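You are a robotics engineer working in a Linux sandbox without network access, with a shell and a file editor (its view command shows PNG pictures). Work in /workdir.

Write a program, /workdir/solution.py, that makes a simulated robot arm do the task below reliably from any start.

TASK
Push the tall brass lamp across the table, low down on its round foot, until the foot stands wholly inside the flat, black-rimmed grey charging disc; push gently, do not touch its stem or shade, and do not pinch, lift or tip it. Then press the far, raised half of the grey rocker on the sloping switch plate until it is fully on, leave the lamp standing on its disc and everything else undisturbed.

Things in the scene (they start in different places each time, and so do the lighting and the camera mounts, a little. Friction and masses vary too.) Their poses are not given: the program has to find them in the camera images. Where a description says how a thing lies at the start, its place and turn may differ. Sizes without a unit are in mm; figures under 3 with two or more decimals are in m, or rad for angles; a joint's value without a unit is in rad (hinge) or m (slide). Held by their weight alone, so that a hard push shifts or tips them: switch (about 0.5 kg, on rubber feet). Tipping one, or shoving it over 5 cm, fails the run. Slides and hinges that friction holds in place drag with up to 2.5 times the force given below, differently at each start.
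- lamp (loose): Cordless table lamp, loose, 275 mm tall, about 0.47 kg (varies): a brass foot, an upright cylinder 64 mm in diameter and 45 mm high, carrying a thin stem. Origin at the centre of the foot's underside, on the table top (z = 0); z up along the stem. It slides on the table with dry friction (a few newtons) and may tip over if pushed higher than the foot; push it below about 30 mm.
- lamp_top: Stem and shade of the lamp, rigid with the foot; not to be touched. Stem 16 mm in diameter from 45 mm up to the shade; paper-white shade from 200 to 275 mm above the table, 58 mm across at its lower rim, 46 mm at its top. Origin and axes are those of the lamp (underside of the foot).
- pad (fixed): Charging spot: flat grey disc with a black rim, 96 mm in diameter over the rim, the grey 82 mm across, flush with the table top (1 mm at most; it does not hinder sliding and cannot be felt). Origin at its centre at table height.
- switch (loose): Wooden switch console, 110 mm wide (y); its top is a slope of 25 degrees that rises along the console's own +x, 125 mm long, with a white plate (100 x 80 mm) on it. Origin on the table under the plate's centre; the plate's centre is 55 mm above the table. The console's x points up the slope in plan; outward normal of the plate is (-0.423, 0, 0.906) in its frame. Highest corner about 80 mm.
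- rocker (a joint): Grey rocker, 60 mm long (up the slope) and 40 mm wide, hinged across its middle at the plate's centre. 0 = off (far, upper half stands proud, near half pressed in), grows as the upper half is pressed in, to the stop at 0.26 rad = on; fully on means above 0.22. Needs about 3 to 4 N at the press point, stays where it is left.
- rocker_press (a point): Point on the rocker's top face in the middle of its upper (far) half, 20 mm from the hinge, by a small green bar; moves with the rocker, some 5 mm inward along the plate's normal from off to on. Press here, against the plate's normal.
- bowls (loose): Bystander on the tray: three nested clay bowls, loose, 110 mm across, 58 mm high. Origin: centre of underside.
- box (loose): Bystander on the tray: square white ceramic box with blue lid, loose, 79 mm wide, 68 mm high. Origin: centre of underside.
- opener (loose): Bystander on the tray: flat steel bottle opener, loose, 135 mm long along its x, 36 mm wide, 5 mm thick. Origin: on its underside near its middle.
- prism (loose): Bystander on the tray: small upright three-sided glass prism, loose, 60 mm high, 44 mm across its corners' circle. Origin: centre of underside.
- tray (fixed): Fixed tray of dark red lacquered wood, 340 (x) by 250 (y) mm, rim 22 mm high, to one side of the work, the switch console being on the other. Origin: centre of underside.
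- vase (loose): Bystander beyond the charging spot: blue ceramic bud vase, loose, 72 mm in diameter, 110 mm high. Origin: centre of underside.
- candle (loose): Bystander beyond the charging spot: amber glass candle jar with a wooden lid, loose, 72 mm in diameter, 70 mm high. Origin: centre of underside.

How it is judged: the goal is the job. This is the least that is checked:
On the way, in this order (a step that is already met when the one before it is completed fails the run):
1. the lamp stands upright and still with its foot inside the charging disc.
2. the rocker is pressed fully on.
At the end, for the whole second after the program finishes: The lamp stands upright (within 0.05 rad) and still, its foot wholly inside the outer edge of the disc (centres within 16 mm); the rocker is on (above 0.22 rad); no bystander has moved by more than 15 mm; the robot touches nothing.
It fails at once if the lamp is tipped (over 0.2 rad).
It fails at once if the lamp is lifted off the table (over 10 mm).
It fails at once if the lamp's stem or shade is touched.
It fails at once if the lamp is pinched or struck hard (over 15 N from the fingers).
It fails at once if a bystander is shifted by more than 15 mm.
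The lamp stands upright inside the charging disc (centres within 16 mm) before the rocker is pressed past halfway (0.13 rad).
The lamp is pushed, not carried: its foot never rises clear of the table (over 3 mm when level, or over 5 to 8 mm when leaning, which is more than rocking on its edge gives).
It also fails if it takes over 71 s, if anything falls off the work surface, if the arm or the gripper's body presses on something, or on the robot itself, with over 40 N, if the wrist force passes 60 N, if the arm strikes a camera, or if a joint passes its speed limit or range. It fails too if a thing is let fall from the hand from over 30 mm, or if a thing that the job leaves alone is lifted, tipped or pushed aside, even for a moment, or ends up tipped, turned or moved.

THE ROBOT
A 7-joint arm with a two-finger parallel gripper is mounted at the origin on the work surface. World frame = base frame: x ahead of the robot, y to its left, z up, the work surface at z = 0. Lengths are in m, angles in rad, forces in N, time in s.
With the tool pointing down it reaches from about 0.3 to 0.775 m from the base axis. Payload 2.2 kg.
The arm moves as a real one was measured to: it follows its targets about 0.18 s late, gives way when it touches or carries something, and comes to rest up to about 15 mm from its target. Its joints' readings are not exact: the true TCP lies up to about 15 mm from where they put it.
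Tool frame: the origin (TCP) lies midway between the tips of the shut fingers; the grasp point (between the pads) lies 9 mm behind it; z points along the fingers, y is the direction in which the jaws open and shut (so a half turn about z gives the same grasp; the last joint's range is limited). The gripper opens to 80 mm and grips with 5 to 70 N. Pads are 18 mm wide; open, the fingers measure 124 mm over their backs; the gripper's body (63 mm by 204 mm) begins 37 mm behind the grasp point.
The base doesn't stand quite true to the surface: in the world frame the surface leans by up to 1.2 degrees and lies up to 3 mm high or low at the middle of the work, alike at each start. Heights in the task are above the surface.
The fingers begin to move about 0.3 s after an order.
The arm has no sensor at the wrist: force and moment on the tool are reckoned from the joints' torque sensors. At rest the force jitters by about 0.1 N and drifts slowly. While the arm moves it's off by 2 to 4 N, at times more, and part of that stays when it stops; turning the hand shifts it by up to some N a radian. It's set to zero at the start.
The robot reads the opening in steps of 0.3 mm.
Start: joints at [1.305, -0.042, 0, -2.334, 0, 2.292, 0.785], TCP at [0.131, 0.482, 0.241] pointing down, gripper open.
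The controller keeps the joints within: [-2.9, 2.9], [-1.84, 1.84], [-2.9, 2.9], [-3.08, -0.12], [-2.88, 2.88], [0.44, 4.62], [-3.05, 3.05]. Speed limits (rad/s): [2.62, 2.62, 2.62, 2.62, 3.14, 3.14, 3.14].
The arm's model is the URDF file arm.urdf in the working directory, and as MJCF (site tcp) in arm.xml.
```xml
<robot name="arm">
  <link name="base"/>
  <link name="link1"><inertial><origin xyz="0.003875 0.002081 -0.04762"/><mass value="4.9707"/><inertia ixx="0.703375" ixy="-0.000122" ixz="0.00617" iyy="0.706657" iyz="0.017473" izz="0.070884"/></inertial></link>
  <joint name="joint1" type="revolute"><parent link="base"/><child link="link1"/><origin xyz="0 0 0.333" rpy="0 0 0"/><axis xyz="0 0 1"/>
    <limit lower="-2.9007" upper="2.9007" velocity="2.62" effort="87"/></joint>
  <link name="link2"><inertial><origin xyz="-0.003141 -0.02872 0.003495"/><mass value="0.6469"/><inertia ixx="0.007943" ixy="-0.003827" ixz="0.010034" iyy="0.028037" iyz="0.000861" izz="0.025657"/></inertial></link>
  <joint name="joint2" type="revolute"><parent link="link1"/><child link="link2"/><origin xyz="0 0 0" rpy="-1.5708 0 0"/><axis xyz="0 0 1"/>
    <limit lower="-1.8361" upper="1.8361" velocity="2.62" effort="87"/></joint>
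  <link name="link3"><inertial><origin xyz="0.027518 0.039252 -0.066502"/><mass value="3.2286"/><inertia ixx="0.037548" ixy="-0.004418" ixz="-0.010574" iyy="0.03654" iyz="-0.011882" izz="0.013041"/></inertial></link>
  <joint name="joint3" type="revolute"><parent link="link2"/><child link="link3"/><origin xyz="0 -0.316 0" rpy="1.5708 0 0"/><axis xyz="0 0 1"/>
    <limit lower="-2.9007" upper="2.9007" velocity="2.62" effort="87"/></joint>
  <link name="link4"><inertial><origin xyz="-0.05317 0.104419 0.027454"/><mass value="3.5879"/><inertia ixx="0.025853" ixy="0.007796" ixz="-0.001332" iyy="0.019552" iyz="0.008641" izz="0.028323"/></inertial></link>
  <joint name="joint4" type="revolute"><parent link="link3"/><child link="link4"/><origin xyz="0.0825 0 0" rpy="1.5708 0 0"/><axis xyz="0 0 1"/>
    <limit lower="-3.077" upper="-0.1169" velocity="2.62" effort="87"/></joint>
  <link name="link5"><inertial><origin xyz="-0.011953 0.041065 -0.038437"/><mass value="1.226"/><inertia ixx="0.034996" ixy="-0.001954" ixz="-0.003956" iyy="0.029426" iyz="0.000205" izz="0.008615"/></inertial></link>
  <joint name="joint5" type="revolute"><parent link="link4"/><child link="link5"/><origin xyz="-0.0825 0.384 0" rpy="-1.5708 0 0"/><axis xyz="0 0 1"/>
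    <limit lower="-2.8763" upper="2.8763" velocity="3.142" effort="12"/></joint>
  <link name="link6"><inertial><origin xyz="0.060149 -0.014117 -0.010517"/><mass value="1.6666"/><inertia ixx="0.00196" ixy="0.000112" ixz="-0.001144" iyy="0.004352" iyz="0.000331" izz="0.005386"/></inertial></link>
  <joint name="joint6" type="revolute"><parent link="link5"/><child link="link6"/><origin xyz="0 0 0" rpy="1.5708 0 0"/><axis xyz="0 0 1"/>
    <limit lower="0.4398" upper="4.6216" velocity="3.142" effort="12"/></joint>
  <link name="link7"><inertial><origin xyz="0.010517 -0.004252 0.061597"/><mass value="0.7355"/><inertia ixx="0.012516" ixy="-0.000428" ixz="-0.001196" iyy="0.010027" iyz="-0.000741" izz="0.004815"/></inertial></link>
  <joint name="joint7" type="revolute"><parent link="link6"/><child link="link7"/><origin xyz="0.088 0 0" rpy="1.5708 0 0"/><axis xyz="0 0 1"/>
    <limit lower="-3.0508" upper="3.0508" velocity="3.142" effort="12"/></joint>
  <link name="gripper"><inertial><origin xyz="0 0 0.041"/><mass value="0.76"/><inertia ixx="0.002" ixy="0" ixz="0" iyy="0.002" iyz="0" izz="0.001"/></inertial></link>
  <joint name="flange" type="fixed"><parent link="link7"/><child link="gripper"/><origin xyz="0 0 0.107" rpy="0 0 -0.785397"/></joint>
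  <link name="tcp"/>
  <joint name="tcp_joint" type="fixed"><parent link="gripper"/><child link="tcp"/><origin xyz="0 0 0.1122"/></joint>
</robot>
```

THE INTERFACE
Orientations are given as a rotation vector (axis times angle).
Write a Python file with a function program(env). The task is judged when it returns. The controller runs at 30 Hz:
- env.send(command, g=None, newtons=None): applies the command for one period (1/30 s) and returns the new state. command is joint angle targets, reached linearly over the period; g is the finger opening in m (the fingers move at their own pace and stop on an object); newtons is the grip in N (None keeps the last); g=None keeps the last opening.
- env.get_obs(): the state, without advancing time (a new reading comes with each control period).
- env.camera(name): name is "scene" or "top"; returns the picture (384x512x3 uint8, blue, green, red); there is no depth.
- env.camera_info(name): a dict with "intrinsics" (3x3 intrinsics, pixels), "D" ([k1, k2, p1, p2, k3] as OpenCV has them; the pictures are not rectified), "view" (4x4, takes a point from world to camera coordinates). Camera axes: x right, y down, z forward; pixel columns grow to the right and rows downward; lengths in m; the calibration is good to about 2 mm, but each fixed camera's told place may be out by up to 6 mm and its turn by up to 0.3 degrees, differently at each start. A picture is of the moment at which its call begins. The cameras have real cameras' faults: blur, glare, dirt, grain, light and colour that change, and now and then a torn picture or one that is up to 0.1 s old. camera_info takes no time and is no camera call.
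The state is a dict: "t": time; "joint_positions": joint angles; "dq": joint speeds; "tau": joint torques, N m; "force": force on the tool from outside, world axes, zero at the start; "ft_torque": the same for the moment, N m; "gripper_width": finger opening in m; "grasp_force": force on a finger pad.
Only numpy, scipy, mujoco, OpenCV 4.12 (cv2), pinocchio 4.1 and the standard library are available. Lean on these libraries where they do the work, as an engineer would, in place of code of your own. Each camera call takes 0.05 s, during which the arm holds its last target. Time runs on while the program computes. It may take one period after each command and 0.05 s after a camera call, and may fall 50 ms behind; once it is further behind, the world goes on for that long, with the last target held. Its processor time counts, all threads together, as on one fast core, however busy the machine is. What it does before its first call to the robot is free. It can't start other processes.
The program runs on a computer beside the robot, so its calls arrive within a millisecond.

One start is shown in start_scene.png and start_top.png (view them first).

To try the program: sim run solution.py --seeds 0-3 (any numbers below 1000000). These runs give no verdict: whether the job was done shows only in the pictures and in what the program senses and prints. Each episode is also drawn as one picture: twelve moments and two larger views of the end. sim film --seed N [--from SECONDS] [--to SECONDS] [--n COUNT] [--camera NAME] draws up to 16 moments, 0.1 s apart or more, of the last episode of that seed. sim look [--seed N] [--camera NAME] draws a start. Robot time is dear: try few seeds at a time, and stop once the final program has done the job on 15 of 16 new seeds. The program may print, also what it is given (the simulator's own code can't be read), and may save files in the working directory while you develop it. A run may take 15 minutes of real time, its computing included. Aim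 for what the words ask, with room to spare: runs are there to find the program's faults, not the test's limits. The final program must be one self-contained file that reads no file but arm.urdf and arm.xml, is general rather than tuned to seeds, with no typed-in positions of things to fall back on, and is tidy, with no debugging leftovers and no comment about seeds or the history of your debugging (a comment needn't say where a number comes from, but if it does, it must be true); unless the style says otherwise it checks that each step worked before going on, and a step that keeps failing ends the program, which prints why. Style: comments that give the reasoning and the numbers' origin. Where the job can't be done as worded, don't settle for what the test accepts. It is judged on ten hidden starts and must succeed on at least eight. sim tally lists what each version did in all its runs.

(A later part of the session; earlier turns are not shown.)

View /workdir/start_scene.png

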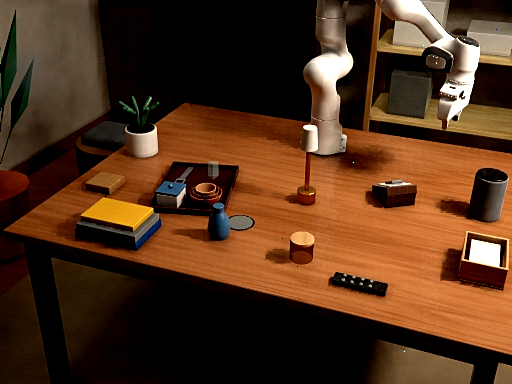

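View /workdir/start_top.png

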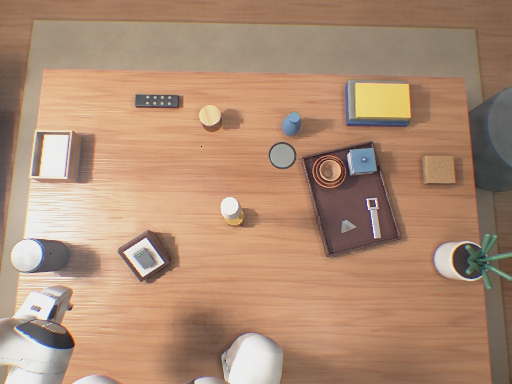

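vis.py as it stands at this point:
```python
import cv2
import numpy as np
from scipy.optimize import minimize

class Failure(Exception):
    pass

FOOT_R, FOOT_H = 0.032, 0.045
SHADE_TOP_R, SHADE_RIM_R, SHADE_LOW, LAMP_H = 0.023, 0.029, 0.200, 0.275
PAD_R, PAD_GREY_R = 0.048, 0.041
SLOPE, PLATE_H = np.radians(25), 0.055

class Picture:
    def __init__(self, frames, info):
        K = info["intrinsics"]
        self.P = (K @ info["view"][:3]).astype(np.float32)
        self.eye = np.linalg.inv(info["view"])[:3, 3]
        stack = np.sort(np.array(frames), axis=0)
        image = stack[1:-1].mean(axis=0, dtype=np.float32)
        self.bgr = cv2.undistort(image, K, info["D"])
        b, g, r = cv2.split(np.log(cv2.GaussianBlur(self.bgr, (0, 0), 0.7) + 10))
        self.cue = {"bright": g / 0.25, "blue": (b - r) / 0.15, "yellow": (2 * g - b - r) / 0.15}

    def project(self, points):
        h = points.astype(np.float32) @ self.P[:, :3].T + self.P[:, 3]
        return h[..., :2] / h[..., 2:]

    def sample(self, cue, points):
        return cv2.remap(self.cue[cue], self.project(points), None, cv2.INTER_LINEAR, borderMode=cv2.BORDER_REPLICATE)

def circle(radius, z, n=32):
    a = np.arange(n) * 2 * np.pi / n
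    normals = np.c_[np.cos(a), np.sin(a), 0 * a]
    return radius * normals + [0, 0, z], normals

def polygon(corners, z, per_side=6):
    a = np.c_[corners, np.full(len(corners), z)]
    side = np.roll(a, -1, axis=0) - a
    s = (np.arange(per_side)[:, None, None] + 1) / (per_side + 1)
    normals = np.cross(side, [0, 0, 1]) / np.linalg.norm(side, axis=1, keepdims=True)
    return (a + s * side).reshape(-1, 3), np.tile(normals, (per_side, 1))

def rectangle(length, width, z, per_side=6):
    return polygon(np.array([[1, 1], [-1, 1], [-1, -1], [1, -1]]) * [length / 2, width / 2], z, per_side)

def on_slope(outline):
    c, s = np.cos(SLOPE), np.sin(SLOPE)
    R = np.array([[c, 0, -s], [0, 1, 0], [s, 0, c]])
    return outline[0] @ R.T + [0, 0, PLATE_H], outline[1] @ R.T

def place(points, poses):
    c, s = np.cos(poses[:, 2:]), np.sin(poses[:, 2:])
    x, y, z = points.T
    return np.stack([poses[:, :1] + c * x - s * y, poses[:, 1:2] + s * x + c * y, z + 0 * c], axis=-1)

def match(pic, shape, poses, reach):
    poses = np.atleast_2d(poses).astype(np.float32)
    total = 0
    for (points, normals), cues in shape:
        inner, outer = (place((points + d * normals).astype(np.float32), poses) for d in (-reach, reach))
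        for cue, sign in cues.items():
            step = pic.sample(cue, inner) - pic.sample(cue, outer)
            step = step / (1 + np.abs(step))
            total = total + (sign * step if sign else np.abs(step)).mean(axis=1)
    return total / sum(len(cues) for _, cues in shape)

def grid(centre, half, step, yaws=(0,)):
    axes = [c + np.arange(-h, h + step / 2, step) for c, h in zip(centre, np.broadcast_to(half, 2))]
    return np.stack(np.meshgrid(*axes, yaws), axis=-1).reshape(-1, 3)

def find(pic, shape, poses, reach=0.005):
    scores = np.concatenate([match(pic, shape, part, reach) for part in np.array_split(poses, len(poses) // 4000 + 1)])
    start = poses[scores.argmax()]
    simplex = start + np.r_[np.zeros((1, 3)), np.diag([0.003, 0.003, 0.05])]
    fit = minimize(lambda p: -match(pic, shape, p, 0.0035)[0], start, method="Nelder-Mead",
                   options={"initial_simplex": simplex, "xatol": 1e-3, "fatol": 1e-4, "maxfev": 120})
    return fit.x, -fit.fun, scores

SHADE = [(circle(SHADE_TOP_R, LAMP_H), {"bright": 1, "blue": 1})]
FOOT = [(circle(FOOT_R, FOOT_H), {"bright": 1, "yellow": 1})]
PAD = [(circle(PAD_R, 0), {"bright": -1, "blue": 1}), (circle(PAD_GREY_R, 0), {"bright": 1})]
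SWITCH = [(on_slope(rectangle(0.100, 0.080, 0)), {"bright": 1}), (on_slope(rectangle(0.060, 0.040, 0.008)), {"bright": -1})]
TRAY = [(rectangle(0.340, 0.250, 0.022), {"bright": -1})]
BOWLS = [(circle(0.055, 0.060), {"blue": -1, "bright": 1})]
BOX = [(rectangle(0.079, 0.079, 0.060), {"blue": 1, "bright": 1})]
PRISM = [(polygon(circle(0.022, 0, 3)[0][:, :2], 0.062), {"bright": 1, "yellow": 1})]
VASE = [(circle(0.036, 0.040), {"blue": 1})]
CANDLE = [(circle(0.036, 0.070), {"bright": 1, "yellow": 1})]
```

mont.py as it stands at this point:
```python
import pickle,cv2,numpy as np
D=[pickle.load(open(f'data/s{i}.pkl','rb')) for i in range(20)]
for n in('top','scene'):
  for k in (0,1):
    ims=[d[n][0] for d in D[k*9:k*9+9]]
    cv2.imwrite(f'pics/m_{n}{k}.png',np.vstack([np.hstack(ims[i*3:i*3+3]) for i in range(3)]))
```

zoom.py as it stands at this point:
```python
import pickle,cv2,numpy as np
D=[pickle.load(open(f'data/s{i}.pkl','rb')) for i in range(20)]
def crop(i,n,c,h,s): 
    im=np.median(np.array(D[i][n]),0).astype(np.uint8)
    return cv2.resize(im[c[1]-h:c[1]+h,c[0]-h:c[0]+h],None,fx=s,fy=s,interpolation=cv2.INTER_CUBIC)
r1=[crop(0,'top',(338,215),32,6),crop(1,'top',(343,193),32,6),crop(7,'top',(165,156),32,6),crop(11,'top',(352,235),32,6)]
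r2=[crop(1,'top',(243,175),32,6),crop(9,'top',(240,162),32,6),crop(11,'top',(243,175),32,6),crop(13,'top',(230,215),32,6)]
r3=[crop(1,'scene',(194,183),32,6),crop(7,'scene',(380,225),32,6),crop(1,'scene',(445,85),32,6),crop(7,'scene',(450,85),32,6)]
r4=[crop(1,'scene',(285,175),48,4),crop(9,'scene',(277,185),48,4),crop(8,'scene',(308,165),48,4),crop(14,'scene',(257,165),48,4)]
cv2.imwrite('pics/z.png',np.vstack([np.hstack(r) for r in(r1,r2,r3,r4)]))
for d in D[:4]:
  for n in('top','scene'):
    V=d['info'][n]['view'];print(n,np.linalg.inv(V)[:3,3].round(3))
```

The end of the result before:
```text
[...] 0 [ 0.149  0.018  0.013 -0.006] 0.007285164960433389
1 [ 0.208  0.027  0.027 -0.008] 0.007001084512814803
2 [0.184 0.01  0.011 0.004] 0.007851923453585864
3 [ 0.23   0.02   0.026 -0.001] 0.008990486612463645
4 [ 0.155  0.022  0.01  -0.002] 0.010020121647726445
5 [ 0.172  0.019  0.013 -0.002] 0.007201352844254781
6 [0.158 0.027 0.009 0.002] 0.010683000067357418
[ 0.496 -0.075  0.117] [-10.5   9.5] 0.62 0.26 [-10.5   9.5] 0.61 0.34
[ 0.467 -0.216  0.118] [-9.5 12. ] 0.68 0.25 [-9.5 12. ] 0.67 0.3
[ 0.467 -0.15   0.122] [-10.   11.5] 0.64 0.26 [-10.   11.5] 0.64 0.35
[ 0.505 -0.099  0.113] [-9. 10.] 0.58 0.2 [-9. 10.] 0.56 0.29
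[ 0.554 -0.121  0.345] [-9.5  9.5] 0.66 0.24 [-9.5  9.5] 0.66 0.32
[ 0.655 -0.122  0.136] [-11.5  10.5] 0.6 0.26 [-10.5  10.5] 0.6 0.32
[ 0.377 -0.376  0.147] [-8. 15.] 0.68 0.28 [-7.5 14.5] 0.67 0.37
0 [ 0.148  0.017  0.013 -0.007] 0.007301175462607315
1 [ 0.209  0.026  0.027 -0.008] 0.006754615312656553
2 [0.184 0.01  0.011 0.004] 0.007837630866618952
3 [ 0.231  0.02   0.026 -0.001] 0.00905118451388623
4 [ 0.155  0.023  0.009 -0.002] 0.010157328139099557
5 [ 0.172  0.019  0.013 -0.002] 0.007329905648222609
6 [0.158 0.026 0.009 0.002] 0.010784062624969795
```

```bash
cd /workdir; cat > solution.py <<'E'
"""Push the lamp onto its charging disc, then press the rocker on.

1. The top camera finds every thing by matching its known outline.
2. The hand shows its fingertips to the same camera and touches the table. That
   ties the arm's readings to the picture, so the errors of both cancel.
3. The fingers, held 40 mm apart, form a notch behind the 64 mm foot. A round
   foot slides off a single finger but stays centred in a notch, and the fingers
   never close on it. The hand leans back to stay clear of stem and shade.
4. The shut fingers press the rocker along the plate's normal, under force watch.

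Lengths are in m, angles in rad, forces in N.
"""
import itertools

import cv2
import mujoco
import numpy as np
from scipy.optimize import minimize
from scipy.spatial.transform import Rotation

# Sizes from the task description.
FOOT_R, FOOT_H, STEM_R = 0.032, 0.045, 0.008
SHADE_TOP_R, SHADE_RIM_R, SHADE_LOW, LAMP_H = 0.023, 0.029, 0.200, 0.275
PAD_R, PAD_GREY_R = 0.048, 0.041
SLOPE, PLATE_H = np.radians(25), 0.055
TIP_HALF = 0.009  # half the width of a finger pad
DT = 1 / 30
UP = np.array([0.0, 0.0, 1.0])

NOTCH = 0.040
PUSH_Z = 0.014
HOVER_Z = 0.110
ROCKER_TOP = 0.008


class Failure(Exception):
    """A step that cannot be done; its text says why."""


def direction(heading):
    return np.array([np.cos(heading), np.sin(heading), 0.0])


def on_table(pose):
    return np.array([pose[0], pose[1], 0.0])


def leaning(heading, tilt):
    """Tool orientation: jaws level, fingers `tilt` from straight down towards `heading`."""
    return Rotation.from_euler("ZYX", [heading, -tilt, np.pi]).as_matrix()


# ---------------------------------------------------------------- vision

class Picture:
    """An undistorted view from the top camera, reduced to three colour cues."""

    def __init__(self, env):
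        info = env.camera_info("top")
        self.matrix = (info["intrinsics"] @ info["view"][:3]).astype(np.float32)
        self.eye = np.linalg.inv(info["view"])[:3, 3]
        # A trimmed mean of five frames drops a torn or stale one and calms the grain.
        frames = np.array([env.camera("top") for _ in range(5)], np.float32)
        image = (frames.sum(axis=0) - frames.min(axis=0) - frames.max(axis=0)) / 3
        image = cv2.GaussianBlur(cv2.undistort(image, info["intrinsics"], info["D"]), (0, 0), 0.7)
        # Steps in log colour do not depend on the light's strength or tint. The
        # divisors are the size of step that counts as half a full edge.
        b, g, r = cv2.split(np.log(image + 10))
        self.cues = {"bright": g / 0.25, "blue": (b - r) / 0.15, "yellow": (2 * g - b - r) / 0.15}

    def project(self, points):
        h = points.astype(np.float32) @ self.matrix[:, :3].T + self.matrix[:, 3]
        return h[..., :2] / h[..., 2:]

    def read(self, cue, pixels):
        return cv2.remap(self.cues[cue], pixels, None, cv2.INTER_LINEAR, borderMode=cv2.BORDER_REPLICATE)

    def hide(self, points):
        """Blank the convex hull of `points`, so that it counts neither for nor against an outline."""
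        hull = cv2.convexHull(self.project(points).round().astype(np.int32))
        for image in self.cues.values():
            cv2.fillConvexPoly(image, hull, np.nan)


# An outline is a pair of arrays: points on an edge and their outward normals.

def circle(radius, z, n=32):
    normals = np.array([direction(a) for a in np.arange(n) * 2 * np.pi / n])
    return radius * normals + z * UP, normals


def polygon(corners, per_side=6):
    sides = np.roll(corners, -1, axis=0) - corners
    steps = np.linspace(0, 1, per_side + 2)[1:-1, None, None]
    normals = np.cross(sides, UP) / np.linalg.norm(sides, axis=1, keepdims=True)
    return (corners + steps * sides).reshape(-1, 3), np.tile(normals, (per_side, 1))


def rectangle(length, width, z):
    return polygon(np.array([[1, 1, 1], [-1, 1, 1], [-1, -1, 1], [1, -1, 1]]) * [length / 2, width / 2, z])


def on_slope(outline):
    turn = Rotation.from_euler("y", -SLOPE)
    return turn.apply(outline[0]) + PLATE_H * UP, turn.apply(outline[1])


# A shape is a list of outlines, each with the cues that are higher (+1) or
# lower (-1) inside it than outside. Against the orange table, grey and white are "blue".
SHADE = [(circle(SHADE_TOP_R, LAMP_H), {"bright": 1, "blue": 1})]
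FOOT = [(circle(FOOT_R, FOOT_H), {"bright": 1, "yellow": 1})]
PAD = [(circle(PAD_R, 0), {"bright": -1, "blue": 1}), (circle(PAD_GREY_R, 0), {"bright": 1})]
SWITCH = [(on_slope(rectangle(0.100, 0.080, 0)), {"bright": 1}),
          (on_slope(rectangle(0.060, 0.040, ROCKER_TOP)), {"bright": -1})]
TRAY = [(rectangle(0.340, 0.250, 0.022), {"bright": -1, "blue": 1})]
BOWLS = [(circle(0.055, 0.060), {"bright": 1, "blue": -1})]
BOX = [(rectangle(0.079, 0.079, 0.060), {"bright": 1, "blue": 1})]
OPENER = [(rectangle(0.135, 0.024, 0.010), {"bright": 1})]
PRISM = [(polygon(circle(0.022, 0.062, 3)[0]), {"bright": 1, "yellow": 1})]
VASE = [(circle(0.036, 0.040), {"blue": 1})]
CANDLE = [(circle(0.036, 0.070), {"bright": 1, "yellow": 1})]


def finger_shape(rotation, z, opening):
    """Edges of the white fingers, seen from the tool's +x side.

    Measured in pictures: the black pad is 8 mm thick, the whole tip 14.5 mm, and
    the body's edge lies 21 mm off the axis where it begins, 46 mm behind the tips.
    """
    half, depths = opening / 2, np.linspace(-0.014, -0.002, 5)
    edges = [[(0.004, half + 0.008, d, 0, -1, 0) for d in depths],
             [(0.004, half + 0.0145, d, 0, 1, 0) for d in depths],
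             [(TIP_HALF, half + y, 0, 0, 0, 1) for y in (0.010, 0.0125)],
             [(0.021, y, -0.046, 0, 0, 1) for y in (0.005, 0.055, 0.065, 0.075)]]
    edges = [np.r_[edge, np.multiply(edge, [1, -1, 1, 1, -1, 1])] for edge in edges]
    return [((e[:, :3] @ rotation.T + z * UP, e[:, 3:] @ rotation.T), {"bright": 1}) for e in edges]


def place(points, poses):
    """World positions, (poses, points, 3), of a thing's points at each pose (x, y, yaw)."""
    cos, sin = np.cos(poses[:, 2:]), np.sin(poses[:, 2:])
    x, y, z = points.T
    return np.stack([poses[:, :1] + cos * x - sin * y, poses[:, 1:2] + sin * x + cos * y, z + 0 * cos], axis=-1)


def match(picture, shape, poses, reach):
    """Score each pose, -1 to 1, by the steps in the cues from `reach` outside to `reach` inside."""
    poses = np.atleast_2d(poses).astype(np.float32)
    scores = []
    for (points, normals), cues in shape:
        inner, outer = (picture.project(place((points + d * normals).astype(np.float32), poses))
                        for d in (-reach, reach))
        for cue, sign in cues.items():
            step = sign * (picture.read(cue, inner) - picture.read(cue, outer))
            # Saturating makes a whole faint outline beat a piece of a strong one.
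            scores.append(np.nansum(step / (1 + np.abs(step)), axis=1) / len(points))
    return np.mean(scores, axis=0)


def grid(centre, half, step, yaws_deg=(0,)):
    axes = [c + np.arange(-h, h + step / 2, step) for c, h in zip(centre, np.broadcast_to(half, 2))]
    return np.stack(np.meshgrid(*axes, np.radians(yaws_deg)), axis=-1).reshape(-1, 3)


def clear_of(poses, *circles):
    for centre, radius in circles:
        poses = poses[np.linalg.norm(poses[:, :2] - centre[:2], axis=1) > radius]
    return poses


def find(picture, name, shape, poses, reach=0.005, least=0.2):
    """The best of `poses`, refined to a fraction of a pixel (one pixel is about 3.3 mm)."""
    parts = np.array_split(poses, len(poses) // 4000 + 1)
    start = poses[np.concatenate([match(picture, shape, part, reach) for part in parts]).argmax()]
    scale = np.diag([0.003, 0.003, 0.05])[:3 if np.ptp(poses[:, 2]) else 2]
    simplex = np.r_[np.zeros((1, len(scale))), np.eye(len(scale))]
    fit = minimize(lambda u: -match(picture, shape, start + u @ scale, 0.0035)[0], simplex[0],
                   method="Nelder-Mead", options={"initial_simplex": simplex, "xatol": 0.05, "fatol": 0.001})
    if -fit.fun < least:
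        raise Failure(f"cannot see the {name} (match {-fit.fun:.2f}, {least} needed)")
    return start + fit.x @ scale


def survey(picture):
    """Poses (x, y, yaw) of all things. The searches span what the arm can reach ahead of it."""
    seen = {}
    middle = grid((0.55, 0), (0.25, 0.30), 0.005)
    lamp = find(picture, "lamp", SHADE + FOOT, middle, least=0.3)
    seen["lamp"] = find(picture, "lamp's foot", FOOT, grid(lamp, 0.004, 0.002), least=0.1)
    seen["shade"] = find(picture, "lamp's shade", SHADE, grid(lamp, 0.004, 0.002))
    # The lamp can hide half of the disc.
    rings = [circle(r + 0.003, z)[0] for r, z in ((FOOT_R, FOOT_H), (SHADE_RIM_R, SHADE_LOW), (SHADE_TOP_R, LAMP_H))]
    picture.hide(place(np.concatenate(rings), lamp[None])[0])
    seen["pad"] = find(picture, "charging disc", PAD, middle, reach=0.004, least=0.15)
    seen["switch"] = find(picture, "switch", SWITCH, grid((0.5, 0), (0.27, 0.55), 0.008, range(-60, 61, 15)),
                          reach=0.007, least=0.35)

    # The rest are only to be avoided, and for that a faint match is better than none.
    other_side = (0.5, -0.35 * np.sign(seen["switch"][1]))
    tray = seen["tray"] = find(picture, "tray", TRAY, grid(other_side, 0.22, 0.01, range(-45, 46, 5)),
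                               reach=0.008, least=0.1)

    def on_tray(border, yaws_deg, *taken):
        poses = grid((0, 0), (0.170 - border, 0.125 - border), 0.005, yaws_deg)
        poses[:, :2] = place(poses, tray[None])[0, :, :2]
        return clear_of(poses, *taken)

    bowls = seen["bowls"] = find(picture, "bowls", BOWLS, on_tray(0.045, [0]), least=0.1)
    box = seen["box"] = find(picture, "box", BOX, on_tray(0.035, range(0, 90, 15)), least=0.1)
    # The opener is too flat to matter, but its corners would pass for the prism.
    opener = find(picture, "opener", OPENER, on_tray(0.025, range(0, 180, 10), (bowls, 0.08), (box, 0.08)), least=0)
    picture.hide(place(rectangle(0.160, 0.050, 0.010)[0], opener[None])[0])
    seen["prism"] = find(picture, "prism", PRISM, on_tray(0.02, range(0, 120, 20), (bowls, 0.07), (box, 0.07)),
                         least=0)
    beyond = clear_of(grid((seen["pad"][0] + 0.15, 0), (0.15, 0.35), 0.005),
                      (lamp, 0.06), (seen["pad"], 0.07), (seen["switch"], 0.08), (bowls, 0.08), (box, 0.08))
    seen["vase"] = find(picture, "vase", VASE, beyond, least=0.1)
    seen["candle"] = find(picture, "candle", CANDLE, beyond, least=0.1)
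    return seen


def retry(step, tries=3):
    """Run a step that ends in a Failure again, with new pictures, before giving up."""
    for _ in range(tries - 1):
        try:
            return step()
        except Failure as why:
            print(f"trying again: {why}")
    return step()


# ---------------------------------------------------------------- kinematics and clearance

class Cell:
    """The arm and the things around it as simple solids, in the frame of the top camera's pictures."""

    # The controller's joint limits, less room for the servo's corrections.
    LOW = np.array([-2.9, -1.84, -2.9, -3.08, -2.88, 0.44, -3.05]) + 0.05
    HIGH = np.array([2.9, 1.84, 2.9, -0.12, 2.88, 4.62, 3.05]) - 0.05

    def __init__(self, seen):
        spec = mujoco.MjSpec.from_file("arm.xml")
        kind = mujoco.mjtGeom
        box, cylinder, capsule = kind.mjGEOM_BOX, kind.mjGEOM_CYLINDER, kind.mjGEOM_CAPSULE
        # Fingers and body have the task's sizes; the wrist's are generous estimates.
        hand = spec.body("gripper")
        fingers = hand.add_geom(type=box, size=[0.0105, NOTCH / 2 + 0.022, 0.023], pos=[0, 0, 0.0892])
        solids = [fingers,
                  hand.add_geom(type=box, size=[0.0315, 0.102, 0.0331], pos=[0, 0, 0.0331]),
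                  hand.add_geom(type=box, size=[0.030, 0.045, 0.028], pos=[0, 0.045, -0.028]),
                  hand.add_geom(type=cylinder, size=[0.050, 0.095, 0], pos=[0, 0, -0.095]),
                  spec.body("link5").add_geom(type=capsule, size=[0.058, 0, 0], fromto=[0, 0, 0, 0, 0.07, 0]),
                  spec.body("link5").add_geom(type=capsule, size=[0.060, 0, 0], fromto=[0, 0.07, 0, 0, 0, -0.26])]

        def add(name, shape, half, bottom, top):
            x, y, yaw = seen.get(name, (0, 0, 0))
            body = spec.body(name) or spec.worldbody.add_body(
                name=name, mocap=True, pos=[x, y, 0], quat=[np.cos(yaw / 2), 0, 0, np.sin(yaw / 2)])
            size = [*half, (top - bottom) / 2] if shape == box else [half, (top - bottom) / 2, 0]
            return body.add_geom(type=shape, size=size, pos=[0, 0, (top + bottom) / 2])

        # Each obstacle with the gap wanted from it: small for fixed things whose height
        # is known, larger for loose ones. Things on the tray stand up to 10 mm higher.
        table, foot = add("table", box, (1.5, 1.5), -0.1, 0), add("lamp", cylinder, FOOT_R, 0, FOOT_H)
        switch = add("switch", box, (0.062, 0.055), 0, 0.080)
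        obstacles = [(table, 0.015), (foot, 0.012), (switch, 0.020),
                     (add("lamp", cylinder, STEM_R, FOOT_H, SHADE_LOW), 0.018),
                     (add("lamp", cylinder, SHADE_RIM_R, SHADE_LOW, LAMP_H), 0.025),
                     (add("base", cylinder, 0.075, 0, 0.40), 0.015),
                     (add("tray", box, (0.175, 0.130), 0, 0.022), 0.006),
                     (add("bowls", cylinder, 0.055, 0, 0.068), 0.020),
                     (add("box", box, (0.042, 0.042), 0, 0.078), 0.020),
                     (add("prism", cylinder, 0.022, 0, 0.070), 0.020),
                     (add("vase", cylinder, 0.036, 0, 0.110), 0.020),
                     (add("candle", cylinder, 0.036, 0, 0.070), 0.020)]
        self.model = spec.compile()
        self.data = mujoco.MjData(self.model)
        self.pairs = [(solid.id, thing.id, gap) for solid in solids for thing, gap in obstacles]
        self.meant = {(fingers.id, thing.id) for thing in (table, foot)}

    @property
    def lamp(self):
        return self.data.mocap_pos[self.model.body("lamp").mocapid[0]].copy()

    @lamp.setter
    def lamp(self, pose):
        self.data.mocap_pos[self.model.body("lamp").mocapid[0]] = on_table(pose)

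    def shift_arm(self, error):
        """Move the modelled arm by what its true TCP was found to differ from the modelled one."""
        self.model.body("link1").pos += error

    def tcp(self, q):
        self.data.qpos[:] = q
        mujoco.mj_kinematics(self.model, self.data)
        return self.data.site_xpos[0].copy(), self.data.site_xmat[0].reshape(3, 3).copy()

    def solve(self, position, rotation, q=None, rounds=40):
        """Joint angles for a TCP pose, or None if it is out of reach.

        The spare freedom keeps joints 3 and 5 near zero: with the hand leaning, joint 6
        is near pi, where the wrist would otherwise flip.
        """
        if q is None:
            q = np.array([np.arctan2(position[1], position[0]), 0.4, 0, -2.3, 0, 3.0, np.pi / 4])
        weight = np.array([100, 100, 100, 30, 30, 30])
        jacobian = np.zeros((6, 7))
        for _ in range(rounds):
            p, r = self.tcp(q)
            mujoco.mj_comPos(self.model, self.data)
            mujoco.mj_jacSite(self.model, self.data, jacobian[:3], jacobian[3:], 0)
            error = weight * np.r_[position - p, Rotation.from_matrix(rotation @ r.T).as_rotvec()]
            step = np.linalg.lstsq(np.r_[weight[:, None] * jacobian, 0.1 * np.eye(7)[[2, 4]], 0.03 * np.eye(7)],
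                                   np.r_[error, -0.1 * q[[2, 4]], np.zeros(7)], rcond=None)[0]
            size = np.abs(step).max()
            q = np.clip(q + step * 0.3 / max(size, 0.3), self.LOW, self.HIGH)
            if size < 1e-4:
                break
        return q if np.abs(error).max() < 0.2 else None

    def room(self, q, pushing=False):
        """The tightest gap as a share of the gap wanted there: 1 is ample, 0 is contact."""
        self.tcp(q)
        return min(mujoco.mj_geomDistance(self.model, self.data, a, b, 2 * gap, None) / gap
                   for a, b, gap in self.pairs if not (pushing and (a, b) in self.meant))

    def route(self, start, goal):
        """Joint waypoints to `goal`: direct if that is clear, else by way of raised poses."""
        def raised(q):
            p, r = self.tcp(q)
            inward = -direction(np.arctan2(p[1], p[0]))
            poses = (self.solve(on_table(p) + back * inward + z * UP, r, q)
                     for back, z in ((0.03, 0.36), (0.10, 0.30), (0, 0.42)))
            return [pose for pose in poses if pose is not None]

        def clear(a, b):
            return all(self.room(q) >= wanted for q in np.linspace(a, b, int(np.abs(b - a).max() / 0.03) + 2))

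        wanted = min(1.5, 0.9 * self.room(start), 0.9 * self.room(goal))
        if clear(start, goal):
            return [goal]
        near_start, near_goal = raised(start), raised(goal)
        for vias in [(via,) for via in near_goal + near_start] + list(itertools.product(near_start, near_goal)):
            if all(clear(a, b) for a, b in zip((start, *vias), (*vias, goal))):
                return [*vias, goal]
        raise Failure("no clear route for the arm")


# ---------------------------------------------------------------- motion

class Arm:
    """Follows paths closely by closing an outer loop around the arm's own soft controller."""

    # Fitted to recorded moves: each joint trails its target by LAG * speed, plus
    # about 0.02 rad of friction that is worth 7 mm at the fingertips.
    LAG = np.array([0.15, 0.21, 0.18, 0.23, 0.16, 0.17, 0.16])
    GAIN, INTEGRAL_GAIN = 1.2, 5.0

    def __init__(self, env, cell):
        self.env, self.cell = env, cell
        self.state = env.get_obs()
        self.q = np.array(self.state["joint_positions"])
        self.trim = np.zeros(7)
        self.opening = None

    def pose(self):
        return self.cell.tcp(self.state["joint_positions"])

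    def step(self, q):
        error = self.q - self.state["joint_positions"]
        self.trim = np.clip(self.trim + self.INTEGRAL_GAIN * DT * error, -0.08, 0.08)
        command = q + self.LAG * (q - self.q) / DT + self.GAIN * error + self.trim
        self.state = self.env.send(np.clip(command, Cell.LOW - 0.03, Cell.HIGH + 0.03), self.opening)
        self.q = q

    def hold(self, seconds):
        """Stay put; returns the mean force, the zero for what is felt next."""
        forces = []
        for _ in range(round(seconds / DT)):
            self.step(self.q)
            forces.append(self.state["force"])
        return np.mean(forces[len(forces) // 2:], axis=0)

    def travel(self, goal):
        """A free move on a checked route, with minimum jerk and under half the speed limits."""
        for q in self.cell.route(self.q, goal):
            start = self.q
            ticks = int(max(1.2, 1.875 * np.abs(q - start).max() / 1.2) / DT)
            for s in np.arange(1, ticks + 1) / ticks:
                self.step(start + (q - start) * s ** 3 * (10 - 15 * s + 6 * s * s))

    def line(self, goal, speed, stop=None):
        """Move the TCP straight to `goal`; returns True if `stop()` ended the move early."""
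        start, rotation = self.cell.tcp(self.q)
        # A pulse of constant speed, smoothed over 0.4 s so that nothing is jolted.
        pace = np.convolve(np.ones(int(np.linalg.norm(goal - start) / speed / DT) + 1), np.hanning(12))
        for s in np.cumsum(pace) / pace.sum():
            q = self.cell.solve(start + s * (goal - start), rotation, self.q, rounds=4)
            if q is None or np.abs(q - self.q).max() > 1.5 * DT:
                raise Failure("the arm cannot follow a straight move")
            self.step(q)
            if stop and stop():
                return True
        return False

    def resisted(self, zero, axis, newtons):
        """A stop condition for line(): the force against a move along `axis` passes `newtons`."""
        return lambda: (zero - self.state["force"]) @ axis > newtons


# ---------------------------------------------------------------- the job

def calibrate(env, arm, backdrop, near, height):
    """Show the fingertips to the top camera near a place of work and correct the arm's x and y."""
    cell = arm.cell
    # From 0.5 m out, joints 4 and 6 have the range to hold the fingers nearly level.
    spots = [np.array([x, y, height]) for x, y, _ in grid(near, 0.24, 0.03) if 0.5 < np.hypot(x, y) < 0.66]
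    patch = grid((0, 0), 0.045, 0.01)

    def cost(spot):
        """Near is good, and so is plain table behind the fingers."""
        pixels = backdrop.project(spot + patch[None])
        clutter = sum(np.std(backdrop.read(cue, pixels)) for cue in ("bright", "blue"))
        return np.linalg.norm(spot[:2] - near[:2]) + 0.15 * np.nan_to_num(clutter, nan=10)

    for spot in sorted(spots, key=cost):
        # At 55 degrees to the line of sight, 30 mm of finger shows past the gripper's body.
        sight = (spot - backdrop.eye) / np.linalg.norm(spot - backdrop.eye)
        jaws = np.cross(sight, on_table(spot))
        jaws /= np.linalg.norm(jaws)
        axis = Rotation.from_rotvec(np.radians(55) * jaws).apply(sight)
        q = cell.solve(spot, np.c_[np.cross(jaws, axis), jaws, axis])
        if q is not None and cell.room(q) >= 1.5:
            break
    else:
        raise Failure("no free place to show the fingers to the camera")
    arm.opening = NOTCH
    arm.travel(q)
    arm.hold(0.4)

    def look():
        picture = Picture(env)
        position, rotation = cell.tcp(env.get_obs()["joint_positions"])
        shape = finger_shape(rotation, position[2], arm.state["gripper_width"])
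        # Arm and camera together can be out by 15 + 12 mm.
        found = find(picture, "fingers", shape, grid(position, 0.03, 0.002), reach=0.003, least=0.35)
        return on_table(found - position)

    error = retry(look)
    cell.shift_arm(error)
    print(f"fingertips corrected by {error[:2].round(4)} m")


def notch_offset(heading, tilt):
    """From the lamp's origin to the TCP when the foot rests against both fingers."""
    depth = np.sqrt(FOOT_R ** 2 - (NOTCH / 2) ** 2) + TIP_HALF * np.cos(tilt)
    return PUSH_Z * UP - depth * direction(heading)


def plan_push(cell, pad):
    """Heading, tilt and run-up for the hand that leave most room all along the push."""
    lamp = cell.lamp
    course = np.arctan2(*(pad - lamp)[1::-1])

    def room(heading, tilt, run_up):
        offset = notch_offset(heading, tilt)
        start = on_table(lamp + offset) - run_up * direction(heading)
        descent = [(lamp, start + z * UP) for z in (HOVER_Z, 0.06, 0.03, TIP_HALF * np.sin(tilt))]
        stroke = [(p, p + offset) for p in np.linspace(lamp, pad, 9)]
        least, q = 1.0, None
        for cell.lamp, position in descent + stroke:
            q = cell.solve(position, leaning(heading, tilt), q)
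            least = -1.0 if q is None else min(least, cell.room(q, pushing=True))
            if least <= 0:
                break
        cell.lamp = lamp
        return least

    # The notch holds the foot for courses up to asin(20 / 32) = 39 degrees off the
    # hand's heading, so the hand may turn by up to 30 to get round the tray's things.
    best, best_room = None, 0.3
    for skew, tilt, run_up in itertools.product((0, 10, -10, 20, -20, 30, -30), (30, 25, 38), (0.025, 0.015)):
        option = (course + np.radians(skew), np.radians(tilt), run_up)
        share = room(*option)
        if share > best_room + 0.03:
            best, best_room = option, share
        if best_room > 0.95:
            break
    if best is None:
        raise Failure("no room for the hand behind the lamp")
    return best


def touch_table(arm, tilt):
    """Feel for the table straight below and correct the arm's z."""
    spot = on_table(arm.cell.tcp(arm.q)[0])
    arm.line(spot + 0.028 * UP, 0.10)
    zero = arm.hold(0.3)
    # 5 N is above the 2 to 4 N by which the force is off while the arm moves.
    if not arm.line(spot - 0.020 * UP, 0.015, arm.resisted(zero, -UP, 5)):
        raise Failure("cannot feel the table")
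    error = TIP_HALF * np.sin(tilt) - arm.pose()[0][2]
    arm.cell.shift_arm(error * UP)
    print(f"height corrected by {error:.4f} m")


def push_lamp(env, arm, pad, shade_offset):
    """One approach and push. The hand hides the foot, so the lamp is followed by its shade."""
    cell = arm.cell
    heading, tilt, run_up = plan_push(cell, pad)
    offset, ahead = notch_offset(heading, tilt), direction(heading)
    start = cell.lamp + offset - run_up * ahead
    print(f"pushing {np.linalg.norm(pad - cell.lamp):.3f} m, heading {heading:.2f}, tilt {tilt:.2f}")
    hover = cell.solve(on_table(start) + HOVER_Z * UP, leaning(heading, tilt))
    arm.travel(hover)
    touch_table(arm, tilt)
    arm.line(start, 0.03)
    zero = arm.hold(0.3)

    def shove(goal, speed):
        # Sliding takes a few N; 15 N counts as a blow.
        if arm.line(goal, speed, arm.resisted(zero, ahead, 11)):
            print("the lamp resists too much")
            return False
        return True

    free = shove(cell.lamp + offset + 0.004 * ahead, 0.02)
    for _ in range(8):
        arm.hold(0.2)
        notch = on_table(arm.pose()[0] - offset)
        shade = retry(lambda: find(Picture(env), "lamp's shade", SHADE, grid(notch + shade_offset, 0.03, 0.003)))
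        cell.lamp = shade - shade_offset
        left = pad - cell.lamp
        print("left", left.round(4), "slip", (cell.lamp - notch).round(4))
        if not free or left @ ahead < 0.002 or np.linalg.norm(cell.lamp - notch) > 0.012:
            break
        # An overshoot cannot be pulled back, so the last 15 mm get a look of their own.
        distance = np.linalg.norm(left)
        stroke = distance if distance < 0.025 else min(distance - 0.015, 0.08)
        free = shove(on_table(arm.pose()[0]) + left * stroke / distance + PUSH_Z * UP,
                     0.015 if distance < 0.025 else 0.03)
    back = cell.tcp(arm.q)[0] - run_up * ahead
    arm.line(back, 0.03)
    arm.line(on_table(back) + HOVER_Z * UP, 0.10)


def lamp_error(env, cell, pad, shade_offset):
    """Distance from the lamp's foot to the disc's centre, seen with the arm out of the way."""
    (points, normals), cues = SHADE[0]
    shape = FOOT + [((points + shade_offset, normals), cues)]
    cell.lamp = retry(lambda: find(Picture(env), "lamp", shape, grid(cell.lamp, 0.03, 0.003), least=0.25))
    return np.linalg.norm(cell.lamp - pad)


def press_rocker(env, arm, switch):
    cell = arm.cell
    slope = Rotation.from_euler("ZY", [switch[2], -SLOPE])
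    normal = slope.apply(UP)
    rotation = leaning(switch[2], np.radians(12))
    target = on_table(switch) + PLATE_H * UP + slope.apply([0.023, 0, ROCKER_TOP]) - TIP_HALF * rotation[:, 0]
    hover = cell.solve(target + 0.06 * normal, rotation)
    if hover is None:
        raise Failure("the switch is out of reach")
    arm.opening = 0.0
    arm.travel(hover)
    arm.line(target + 0.016 * normal, 0.06)
    zero = arm.hold(0.4)
    if not arm.line(target - 0.03 * normal, 0.005, arm.resisted(zero, -normal, 13)):
        raise Failure("cannot feel the rocker")
    print("depth", (arm.pose()[0] - target) @ normal, slope.inv().apply(arm.pose()[0] - target).round(4))
    arm.line(target + 0.06 * normal, 0.05)


def do_job(env):
    def first_look():
        picture = Picture(env)
        return picture, survey(picture)

    backdrop, seen = retry(first_look)
    pad, switch = on_table(seen["pad"]), seen["switch"]
    # The table leans a little, and the shade with it.
    shade_offset = on_table(seen["shade"] - seen["lamp"])
    cell = Cell(seen)
    arm = Arm(env, cell)

    for _ in range(2):
        calibrate(env, arm, backdrop, cell.lamp, LAMP_H + 0.08)
        push_lamp(env, arm, pad, shade_offset)
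        calibrate(env, arm, backdrop, switch, 0.20)
        error = lamp_error(env, cell, pad, shade_offset)
        print(f"lamp is {error * 1000:.1f} mm from the disc's centre")
        if error < 0.010:
            break
    else:
        raise Failure("the lamp will not come to rest inside the disc")
    press_rocker(env, arm, switch)
    arm.hold(0.3)


def program(env):
    try:
        do_job(env)
    except Failure as why:
        print(f"stopped: {why}")
E
cat > off.py <<'E'
import pickle,time,sys,glob,cv2,numpy as np,importlib
import solution as S
class Env:
    def __init__(s,d): s.d=d;s.i=0
    def camera_info(s,n): return s.d['info'][n]
    def camera(s,n): s.i+=1;return s.d[n][s.i%5]
if __name__=='__main__':
  a,b=map(int,sys.argv[1:3]);ims=[]
  for i in range(a,b):
    d=pickle.load(open(f'data/s{i}.pkl','rb'));t=time.process_time()
    pic=S.Picture(Env(d))
    try: seen=S.survey(pic)
    except S.Failure as e: print(i,e);continue
    t1=time.process_time();cell=S.Cell(seen);pad=S.on_table(seen['pad']);lamp=cell.lamp
    rooms=[];orig=cell.room
    try:
        h,tl,ru=S.plan_push(cell,pad);t2=time.process_time()
        c=np.arctan2(*(pad-lamp)[1::-1]);off=S.notch_offset(h,tl);q=None;W=(9,'')
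        st=S.on_table(lamp+off)-ru*S.direction(h)
        for cell.lamp,p in [(lamp,st+z*S.UP) for z in(.11,.06,.03,.005)]+[(p,p+off) for p in np.linspace(lamp,pad,9)]:
            q=cell.solve(p,S.leaning(h,tl),q);cell.tcp(q)
            for x,y,g in cell.pairs:
                if (x,y) not in cell.meant:
                    r=S.mujoco.mj_geomDistance(cell.model,cell.data,x,y,2*g,None)
                    W=min(W,(round(r/g,2),'%d-%s %.0fmm'%(x,cell.model.body(cell.model.geom_bodyid[y]).name,r*1e3)))
        print(i,'lamp',lamp[:2].round(3),'d %.3f course %.0f skew %.0f tilt %.0f ru %.3f'%(np.linalg.norm(pad-lamp),np.degrees(c),np.degrees(h-c),np.degrees(tl),ru),W,'sw',seen['switch'].round(2),'t %.1f %.1f'%(t1-t,t2-t1))
    except S.Failure as e: print(i,e)
    im=cv2.resize(np.median(d['top'],0)[80:300,70:440].astype(np.uint8),None,fx=2,fy=2,interpolation=cv2.INTER_CUBIC)
    for n,p in seen.items():
        for (pts,_),_ in getattr(S,{'lamp':'FOOT'}.get(n,n.upper())):
            for u in pic.project(S.place(pts,p[None]))[0]: cv2.circle(im,tuple(((u-[70,80]+.5)*2).astype(int)),1,(0,255,0) if n!='prism' else (255,0,255),-1)
    ims.append(cv2.resize(im,None,fx=.6,fy=.6,interpolation=cv2.INTER_AREA))
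  ims+=[ims[0]*0]*(-len(ims)%4)
  cv2.imwrite('pics/z.png',np.vstack([np.hstack(ims[i:i+4]) for i in range(0,len(ims),4)]))
E
OMP_NUM_THREADS=1 python3 off.py 0 20
```

View /workdir/pics/z.png

```text
0 lamp [0.473 0.06 ] d 0.194 course 7 skew 0 tilt 30 ru 0.025 (1.14, '3-lamp 20mm') sw [ 0.46 -0.26  0.1 ] t 1.2 0.0
1 lamp [0.562 0.083] d 0.112 course -52 skew 0 tilt 30 ru 0.025 (1.14, '3-lamp 20mm') sw [ 0.51 -0.27  0.02] t 1.1 0.0
2 lamp [ 0.523 -0.069] d 0.177 course 41 skew -10 tilt 30 ru 0.015 (1.08, '3-prism 22mm') sw [0.5  0.39 0.11] t 1.3 0.3
3 lamp [0.444 0.017] d 0.185 course -11 skew 0 tilt 30 ru 0.025 (1.14, '3-lamp 20mm') sw [ 0.48 -0.26  0.07] t 1.0 0.0
4 lamp [ 0.474 -0.076] d 0.178 course 17 skew -20 tilt 30 ru 0.025 (0.0, '3-table 0mm') sw [0.51 0.42 0.22] t 1.0 0.3
5 lamp [0.573 0.051] d 0.090 course -57 skew 0 tilt 30 ru 0.025 (1.14, '3-lamp 20mm') sw [0.36 0.4  0.19] t 1.0 0.0
6 lamp [0.563 0.068] d 0.113 course -22 skew 0 tilt 38 ru 0.025 (0.0, '3-table 0mm') sw [ 0.52 -0.29 -0.17] t 1.0 0.1
7 lamp [0.523 0.12 ] d 0.120 course -23 skew 0 tilt 30 ru 0.025 (1.14, '3-lamp 20mm') sw [ 0.62  0.34 -0.41] t 1.1 0.0
8 lamp [0.447 0.077] d 0.240 course -25 skew 0 tilt 30 ru 0.025 (1.14, '3-lamp 20mm') sw [ 0.39 -0.36 -0.37] t 1.0 0.0
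9 lamp [0.616 0.032] d 0.071 course 49 skew 0 tilt 30 ru 0.025 (1.14, '3-lamp 20mm') sw [ 0.48 -0.34  0.11] t 1.0 0.0
10 lamp [ 0.501 -0.061] d 0.145 course -5 skew 0 tilt 30 ru 0.025 (1.14, '3-lamp 20mm') sw [ 0.39 -0.29 -0.05] t 1.0 0.0
11 lamp [0.553 0.048] d 0.077 course 30 skew 0 tilt 30 ru 0.025 (1.14, '3-lamp 20mm') sw [ 0.41 -0.29 -0.34] t 1.1 0.0
12 no room for the hand behind the lamp
13 lamp [0.422 0.086] d 0.207 course 2 skew 0 tilt 30 ru 0.015 (1.14, '3-lamp 20mm') sw [0.38 0.35 0.03] t 1.2 0.0
14 lamp [ 0.541 -0.068] d 0.137 course 37 skew 0 tilt 30 ru 0.025 (1.14, '3-lamp 20mm') sw [ 0.44 -0.44  0.16] t 1.2 0.0
15 lamp [ 0.46 -0.06] d 0.188 course -2 skew 0 tilt 30 ru 0.025 (1.14, '3-lamp 20mm') sw [ 0.5   0.38 -0.09] t 1.3 0.0
16 lamp [0.491 0.047] d 0.216 course -43 skew 0 tilt 30 ru 0.025 (1.14, '3-lamp 20mm') sw [ 0.65  0.27 -0.37] t 1.3 0.0
17 lamp [ 0.461 -0.019] d 0.163 course 1 skew 0 tilt 30 ru 0.025 (1.14, '3-lamp 20mm') sw [ 0.5  -0.34 -0.13] t 1.1 0.0
18 lamp [0.526 0.084] d 0.158 course -26 skew 0 tilt 30 ru 0.025 (1.14, '3-lamp 20mm') sw [ 0.46 -0.27 -0.09] t 1.1 0.0
19 lamp [ 0.487 -0.036] d 0.175 course 30 skew 0 tilt 30 ru 0.025 (1.14, '3-lamp 20mm') sw [0.41 0.38 0.32] t 1.8 0.1
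```

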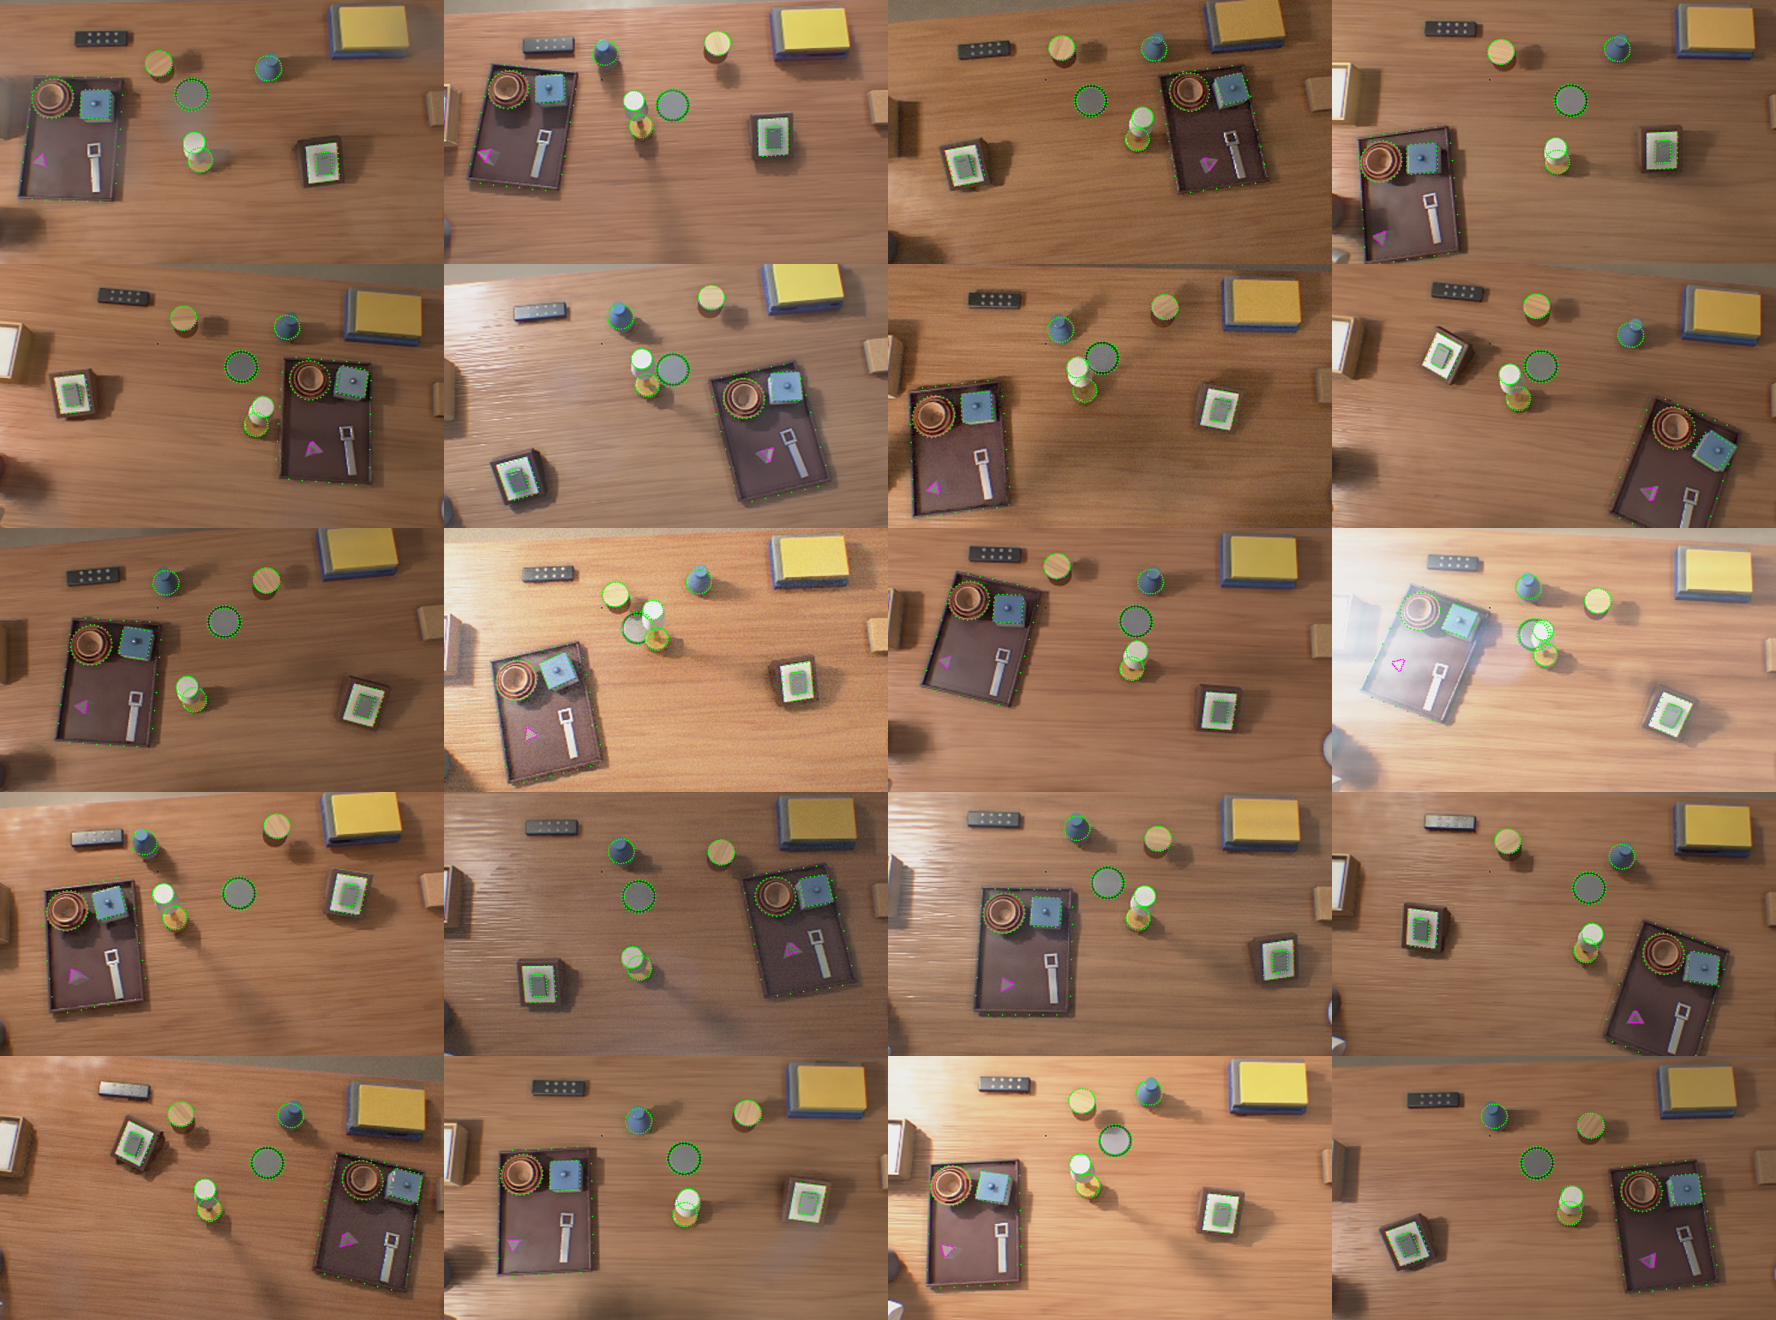

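```bash
cd /workdir; cat > fz.py <<'E'
from off import *
import mujoco,collections
d=pickle.load(open('data/s12.pkl','rb'));seen=S.survey(S.Picture(Env(d)));cell=S.Cell(seen);pad=S.on_table(seen['pad']);lamp=cell.lamp
print({k:v.round(3) for k,v in seen.items()})
c=np.arctan2(*(pad-lamp)[1::-1]);print(np.degrees(c))
name=lambda x,y:'%d-%s%d'%(x,cell.model.body(cell.model.geom_bodyid[y]).name,y)
for sk in(0,10,20,30,40):
  for tl in np.radians([22,25,30]):
    h=c+np.radians(sk);off=S.notch_offset(h,tl);st=S.on_table(lamp+off)-.015*S.direction(h);W={};q=None
    for cell.lamp,p in [(lamp,st+z*S.UP) for z in(.11,.06,.03,.005)]+[(p,p+off) for p in np.linspace(lamp,pad,9)]:
        q=cell.solve(p,S.leaning(h,tl),q);cell.tcp(q)
        for x,y,g in cell.pairs:
            r=mujoco.mj_geomDistance(cell.model,cell.data,x,y,2*g,None)
            if (x,y) not in cell.meant and r<g: W[name(x,y)]=min(W.get(name(x,y),99),round(r*1e3))
    print(sk,np.degrees(tl).round(),W)
rng=np.random.default_rng(0);bad=collections.Counter();cell.lamp=lamp
for i in range(1500):
    p=np.r_[rng.uniform(.4,.7),rng.uniform(-.35,.35),rng.uniform(0,.1)];q=cell.solve(p,S.leaning(rng.uniform(-1,1),.52))
    if q is None: continue
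    R=[]
    for k in range(3):
        cell.tcp(q+(k>0)*rng.normal(0,3e-4,7));R.append([mujoco.mj_geomDistance(cell.model,cell.data,x,y,2*g,None) for x,y,g in cell.pairs])
    R=np.maximum(R,0)
    for j in np.where(np.ptp(R,axis=0)>.003)[0]: bad[name(*cell.pairs[j][:2]),'exact' if abs(R[0,j]-np.median(R[:,j]))>.002 else 'pert', R[:,j].min()==0]+=1
print(bad)
E
python3 fz.py; python3 -c "import coal;print(coal.__version__)"
```

```text
{'lamp': array([0.57 , 0.129, 0.   ]), 'shade': array([0.571, 0.13 , 0.   ]), 'pad': array([ 0.638, -0.051,  0.   ]), 'switch': array([ 0.595, -0.343, -0.247]), 'tray': array([0.522, 0.357, 0.12 ]), 'bowls': array([0.609, 0.411, 0.   ]), 'box': array([0.621, 0.3  , 0.215]), 'prism': array([0.434, 0.393, 0.437]), 'vase': array([0.793, 0.203, 0.   ]), 'candle': array([ 0.801, -0.167,  0.   ])}
-69.31611263306604
0 22.0 {'3-lamp9': 20, '5-lamp9': 15, '3-box14': -11, '3-lamp8': 13}
0 25.0 {'3-lamp9': 24, '5-lamp9': 21, '3-box14': -15, '3-lamp8': 16}
0 30.0 {'3-box14': -22}
10 22.0 {'3-lamp9': 20, '5-lamp9': 15, '3-box14': -23, '3-lamp8': 13}
10 25.0 {'3-lamp9': 24, '5-lamp9': 21, '3-box14': -24, '3-lamp8': 16}
10 30.0 {'3-box14': -24, '3-tray12': 0}
20 22.0 {'3-lamp9': 20, '5-lamp9': 15, '3-box14': -9, '3-lamp8': 13}
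20 25.0 {'3-lamp9': 24, '5-lamp9': 21, '3-box14': -9, '3-lamp8': 16}
20 30.0 {'3-box14': -9}
30 22.0 {'3-lamp9': 20, '5-lamp9': 15, '3-box14': 4, '3-lamp8': 13}
30 25.0 {'3-lamp9': 24, '5-lamp9': 21, '3-box14': 4, '3-lamp8': 16}
30 30.0 {'3-box14': 4}
40 22.0 {'3-lamp9': 20, '5-lamp9': 15, '3-box14': 13, '3-lamp8': 13}
40 25.0 {'3-lamp9': 24, '5-lamp9': 21, '3-box14': 0, '3-lamp8': 16}
40 30.0 {'3-box14': 0, '3-tray12': 0}
Counter({('2-table6', 'pert', np.True_): 51, ('2-table6', 'exact', np.True_): 25, ('3-switch10', 'pert', np.True_): 17, ('3-table6', 'pert', np.True_): 16, ('2-box14', 'pert', np.True_): 15, ('4-switch10', 'pert', np.True_): 12, ('2-switch10', 'pert', np.True_): 12, ('3-switch10', 'exact', np.True_): 10, ('3-table6', 'exact', np.True_): 9, ('3-box14', 'pert', np.True_): 9, ('2-box14', 'exact', np.True_): 8, ('3-box14', 'exact', np.True_): 7, ('3-tray12', 'pert', np.True_): 6, ('2-tray12', 'pert', np.True_): 5, ('2-tray12', 'exact', np.True_): 4, ('4-switch10', 'exact', np.True_): 4, ('4-box14', 'pert', np.True_): 3, ('2-switch10', 'exact', np.True_): 2, ('3-tray12', 'exact', np.True_): 2, ('4-box14', 'exact', np.True_): 1})
Traceback (most recent call last):
  File "<string>", line 1, in <module>
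    import coal;print(coal.__version__)
    ^^^^^^^^^^^
ImportError: libstdc++.so.6: cannot open shared object file: No such file or directory
```

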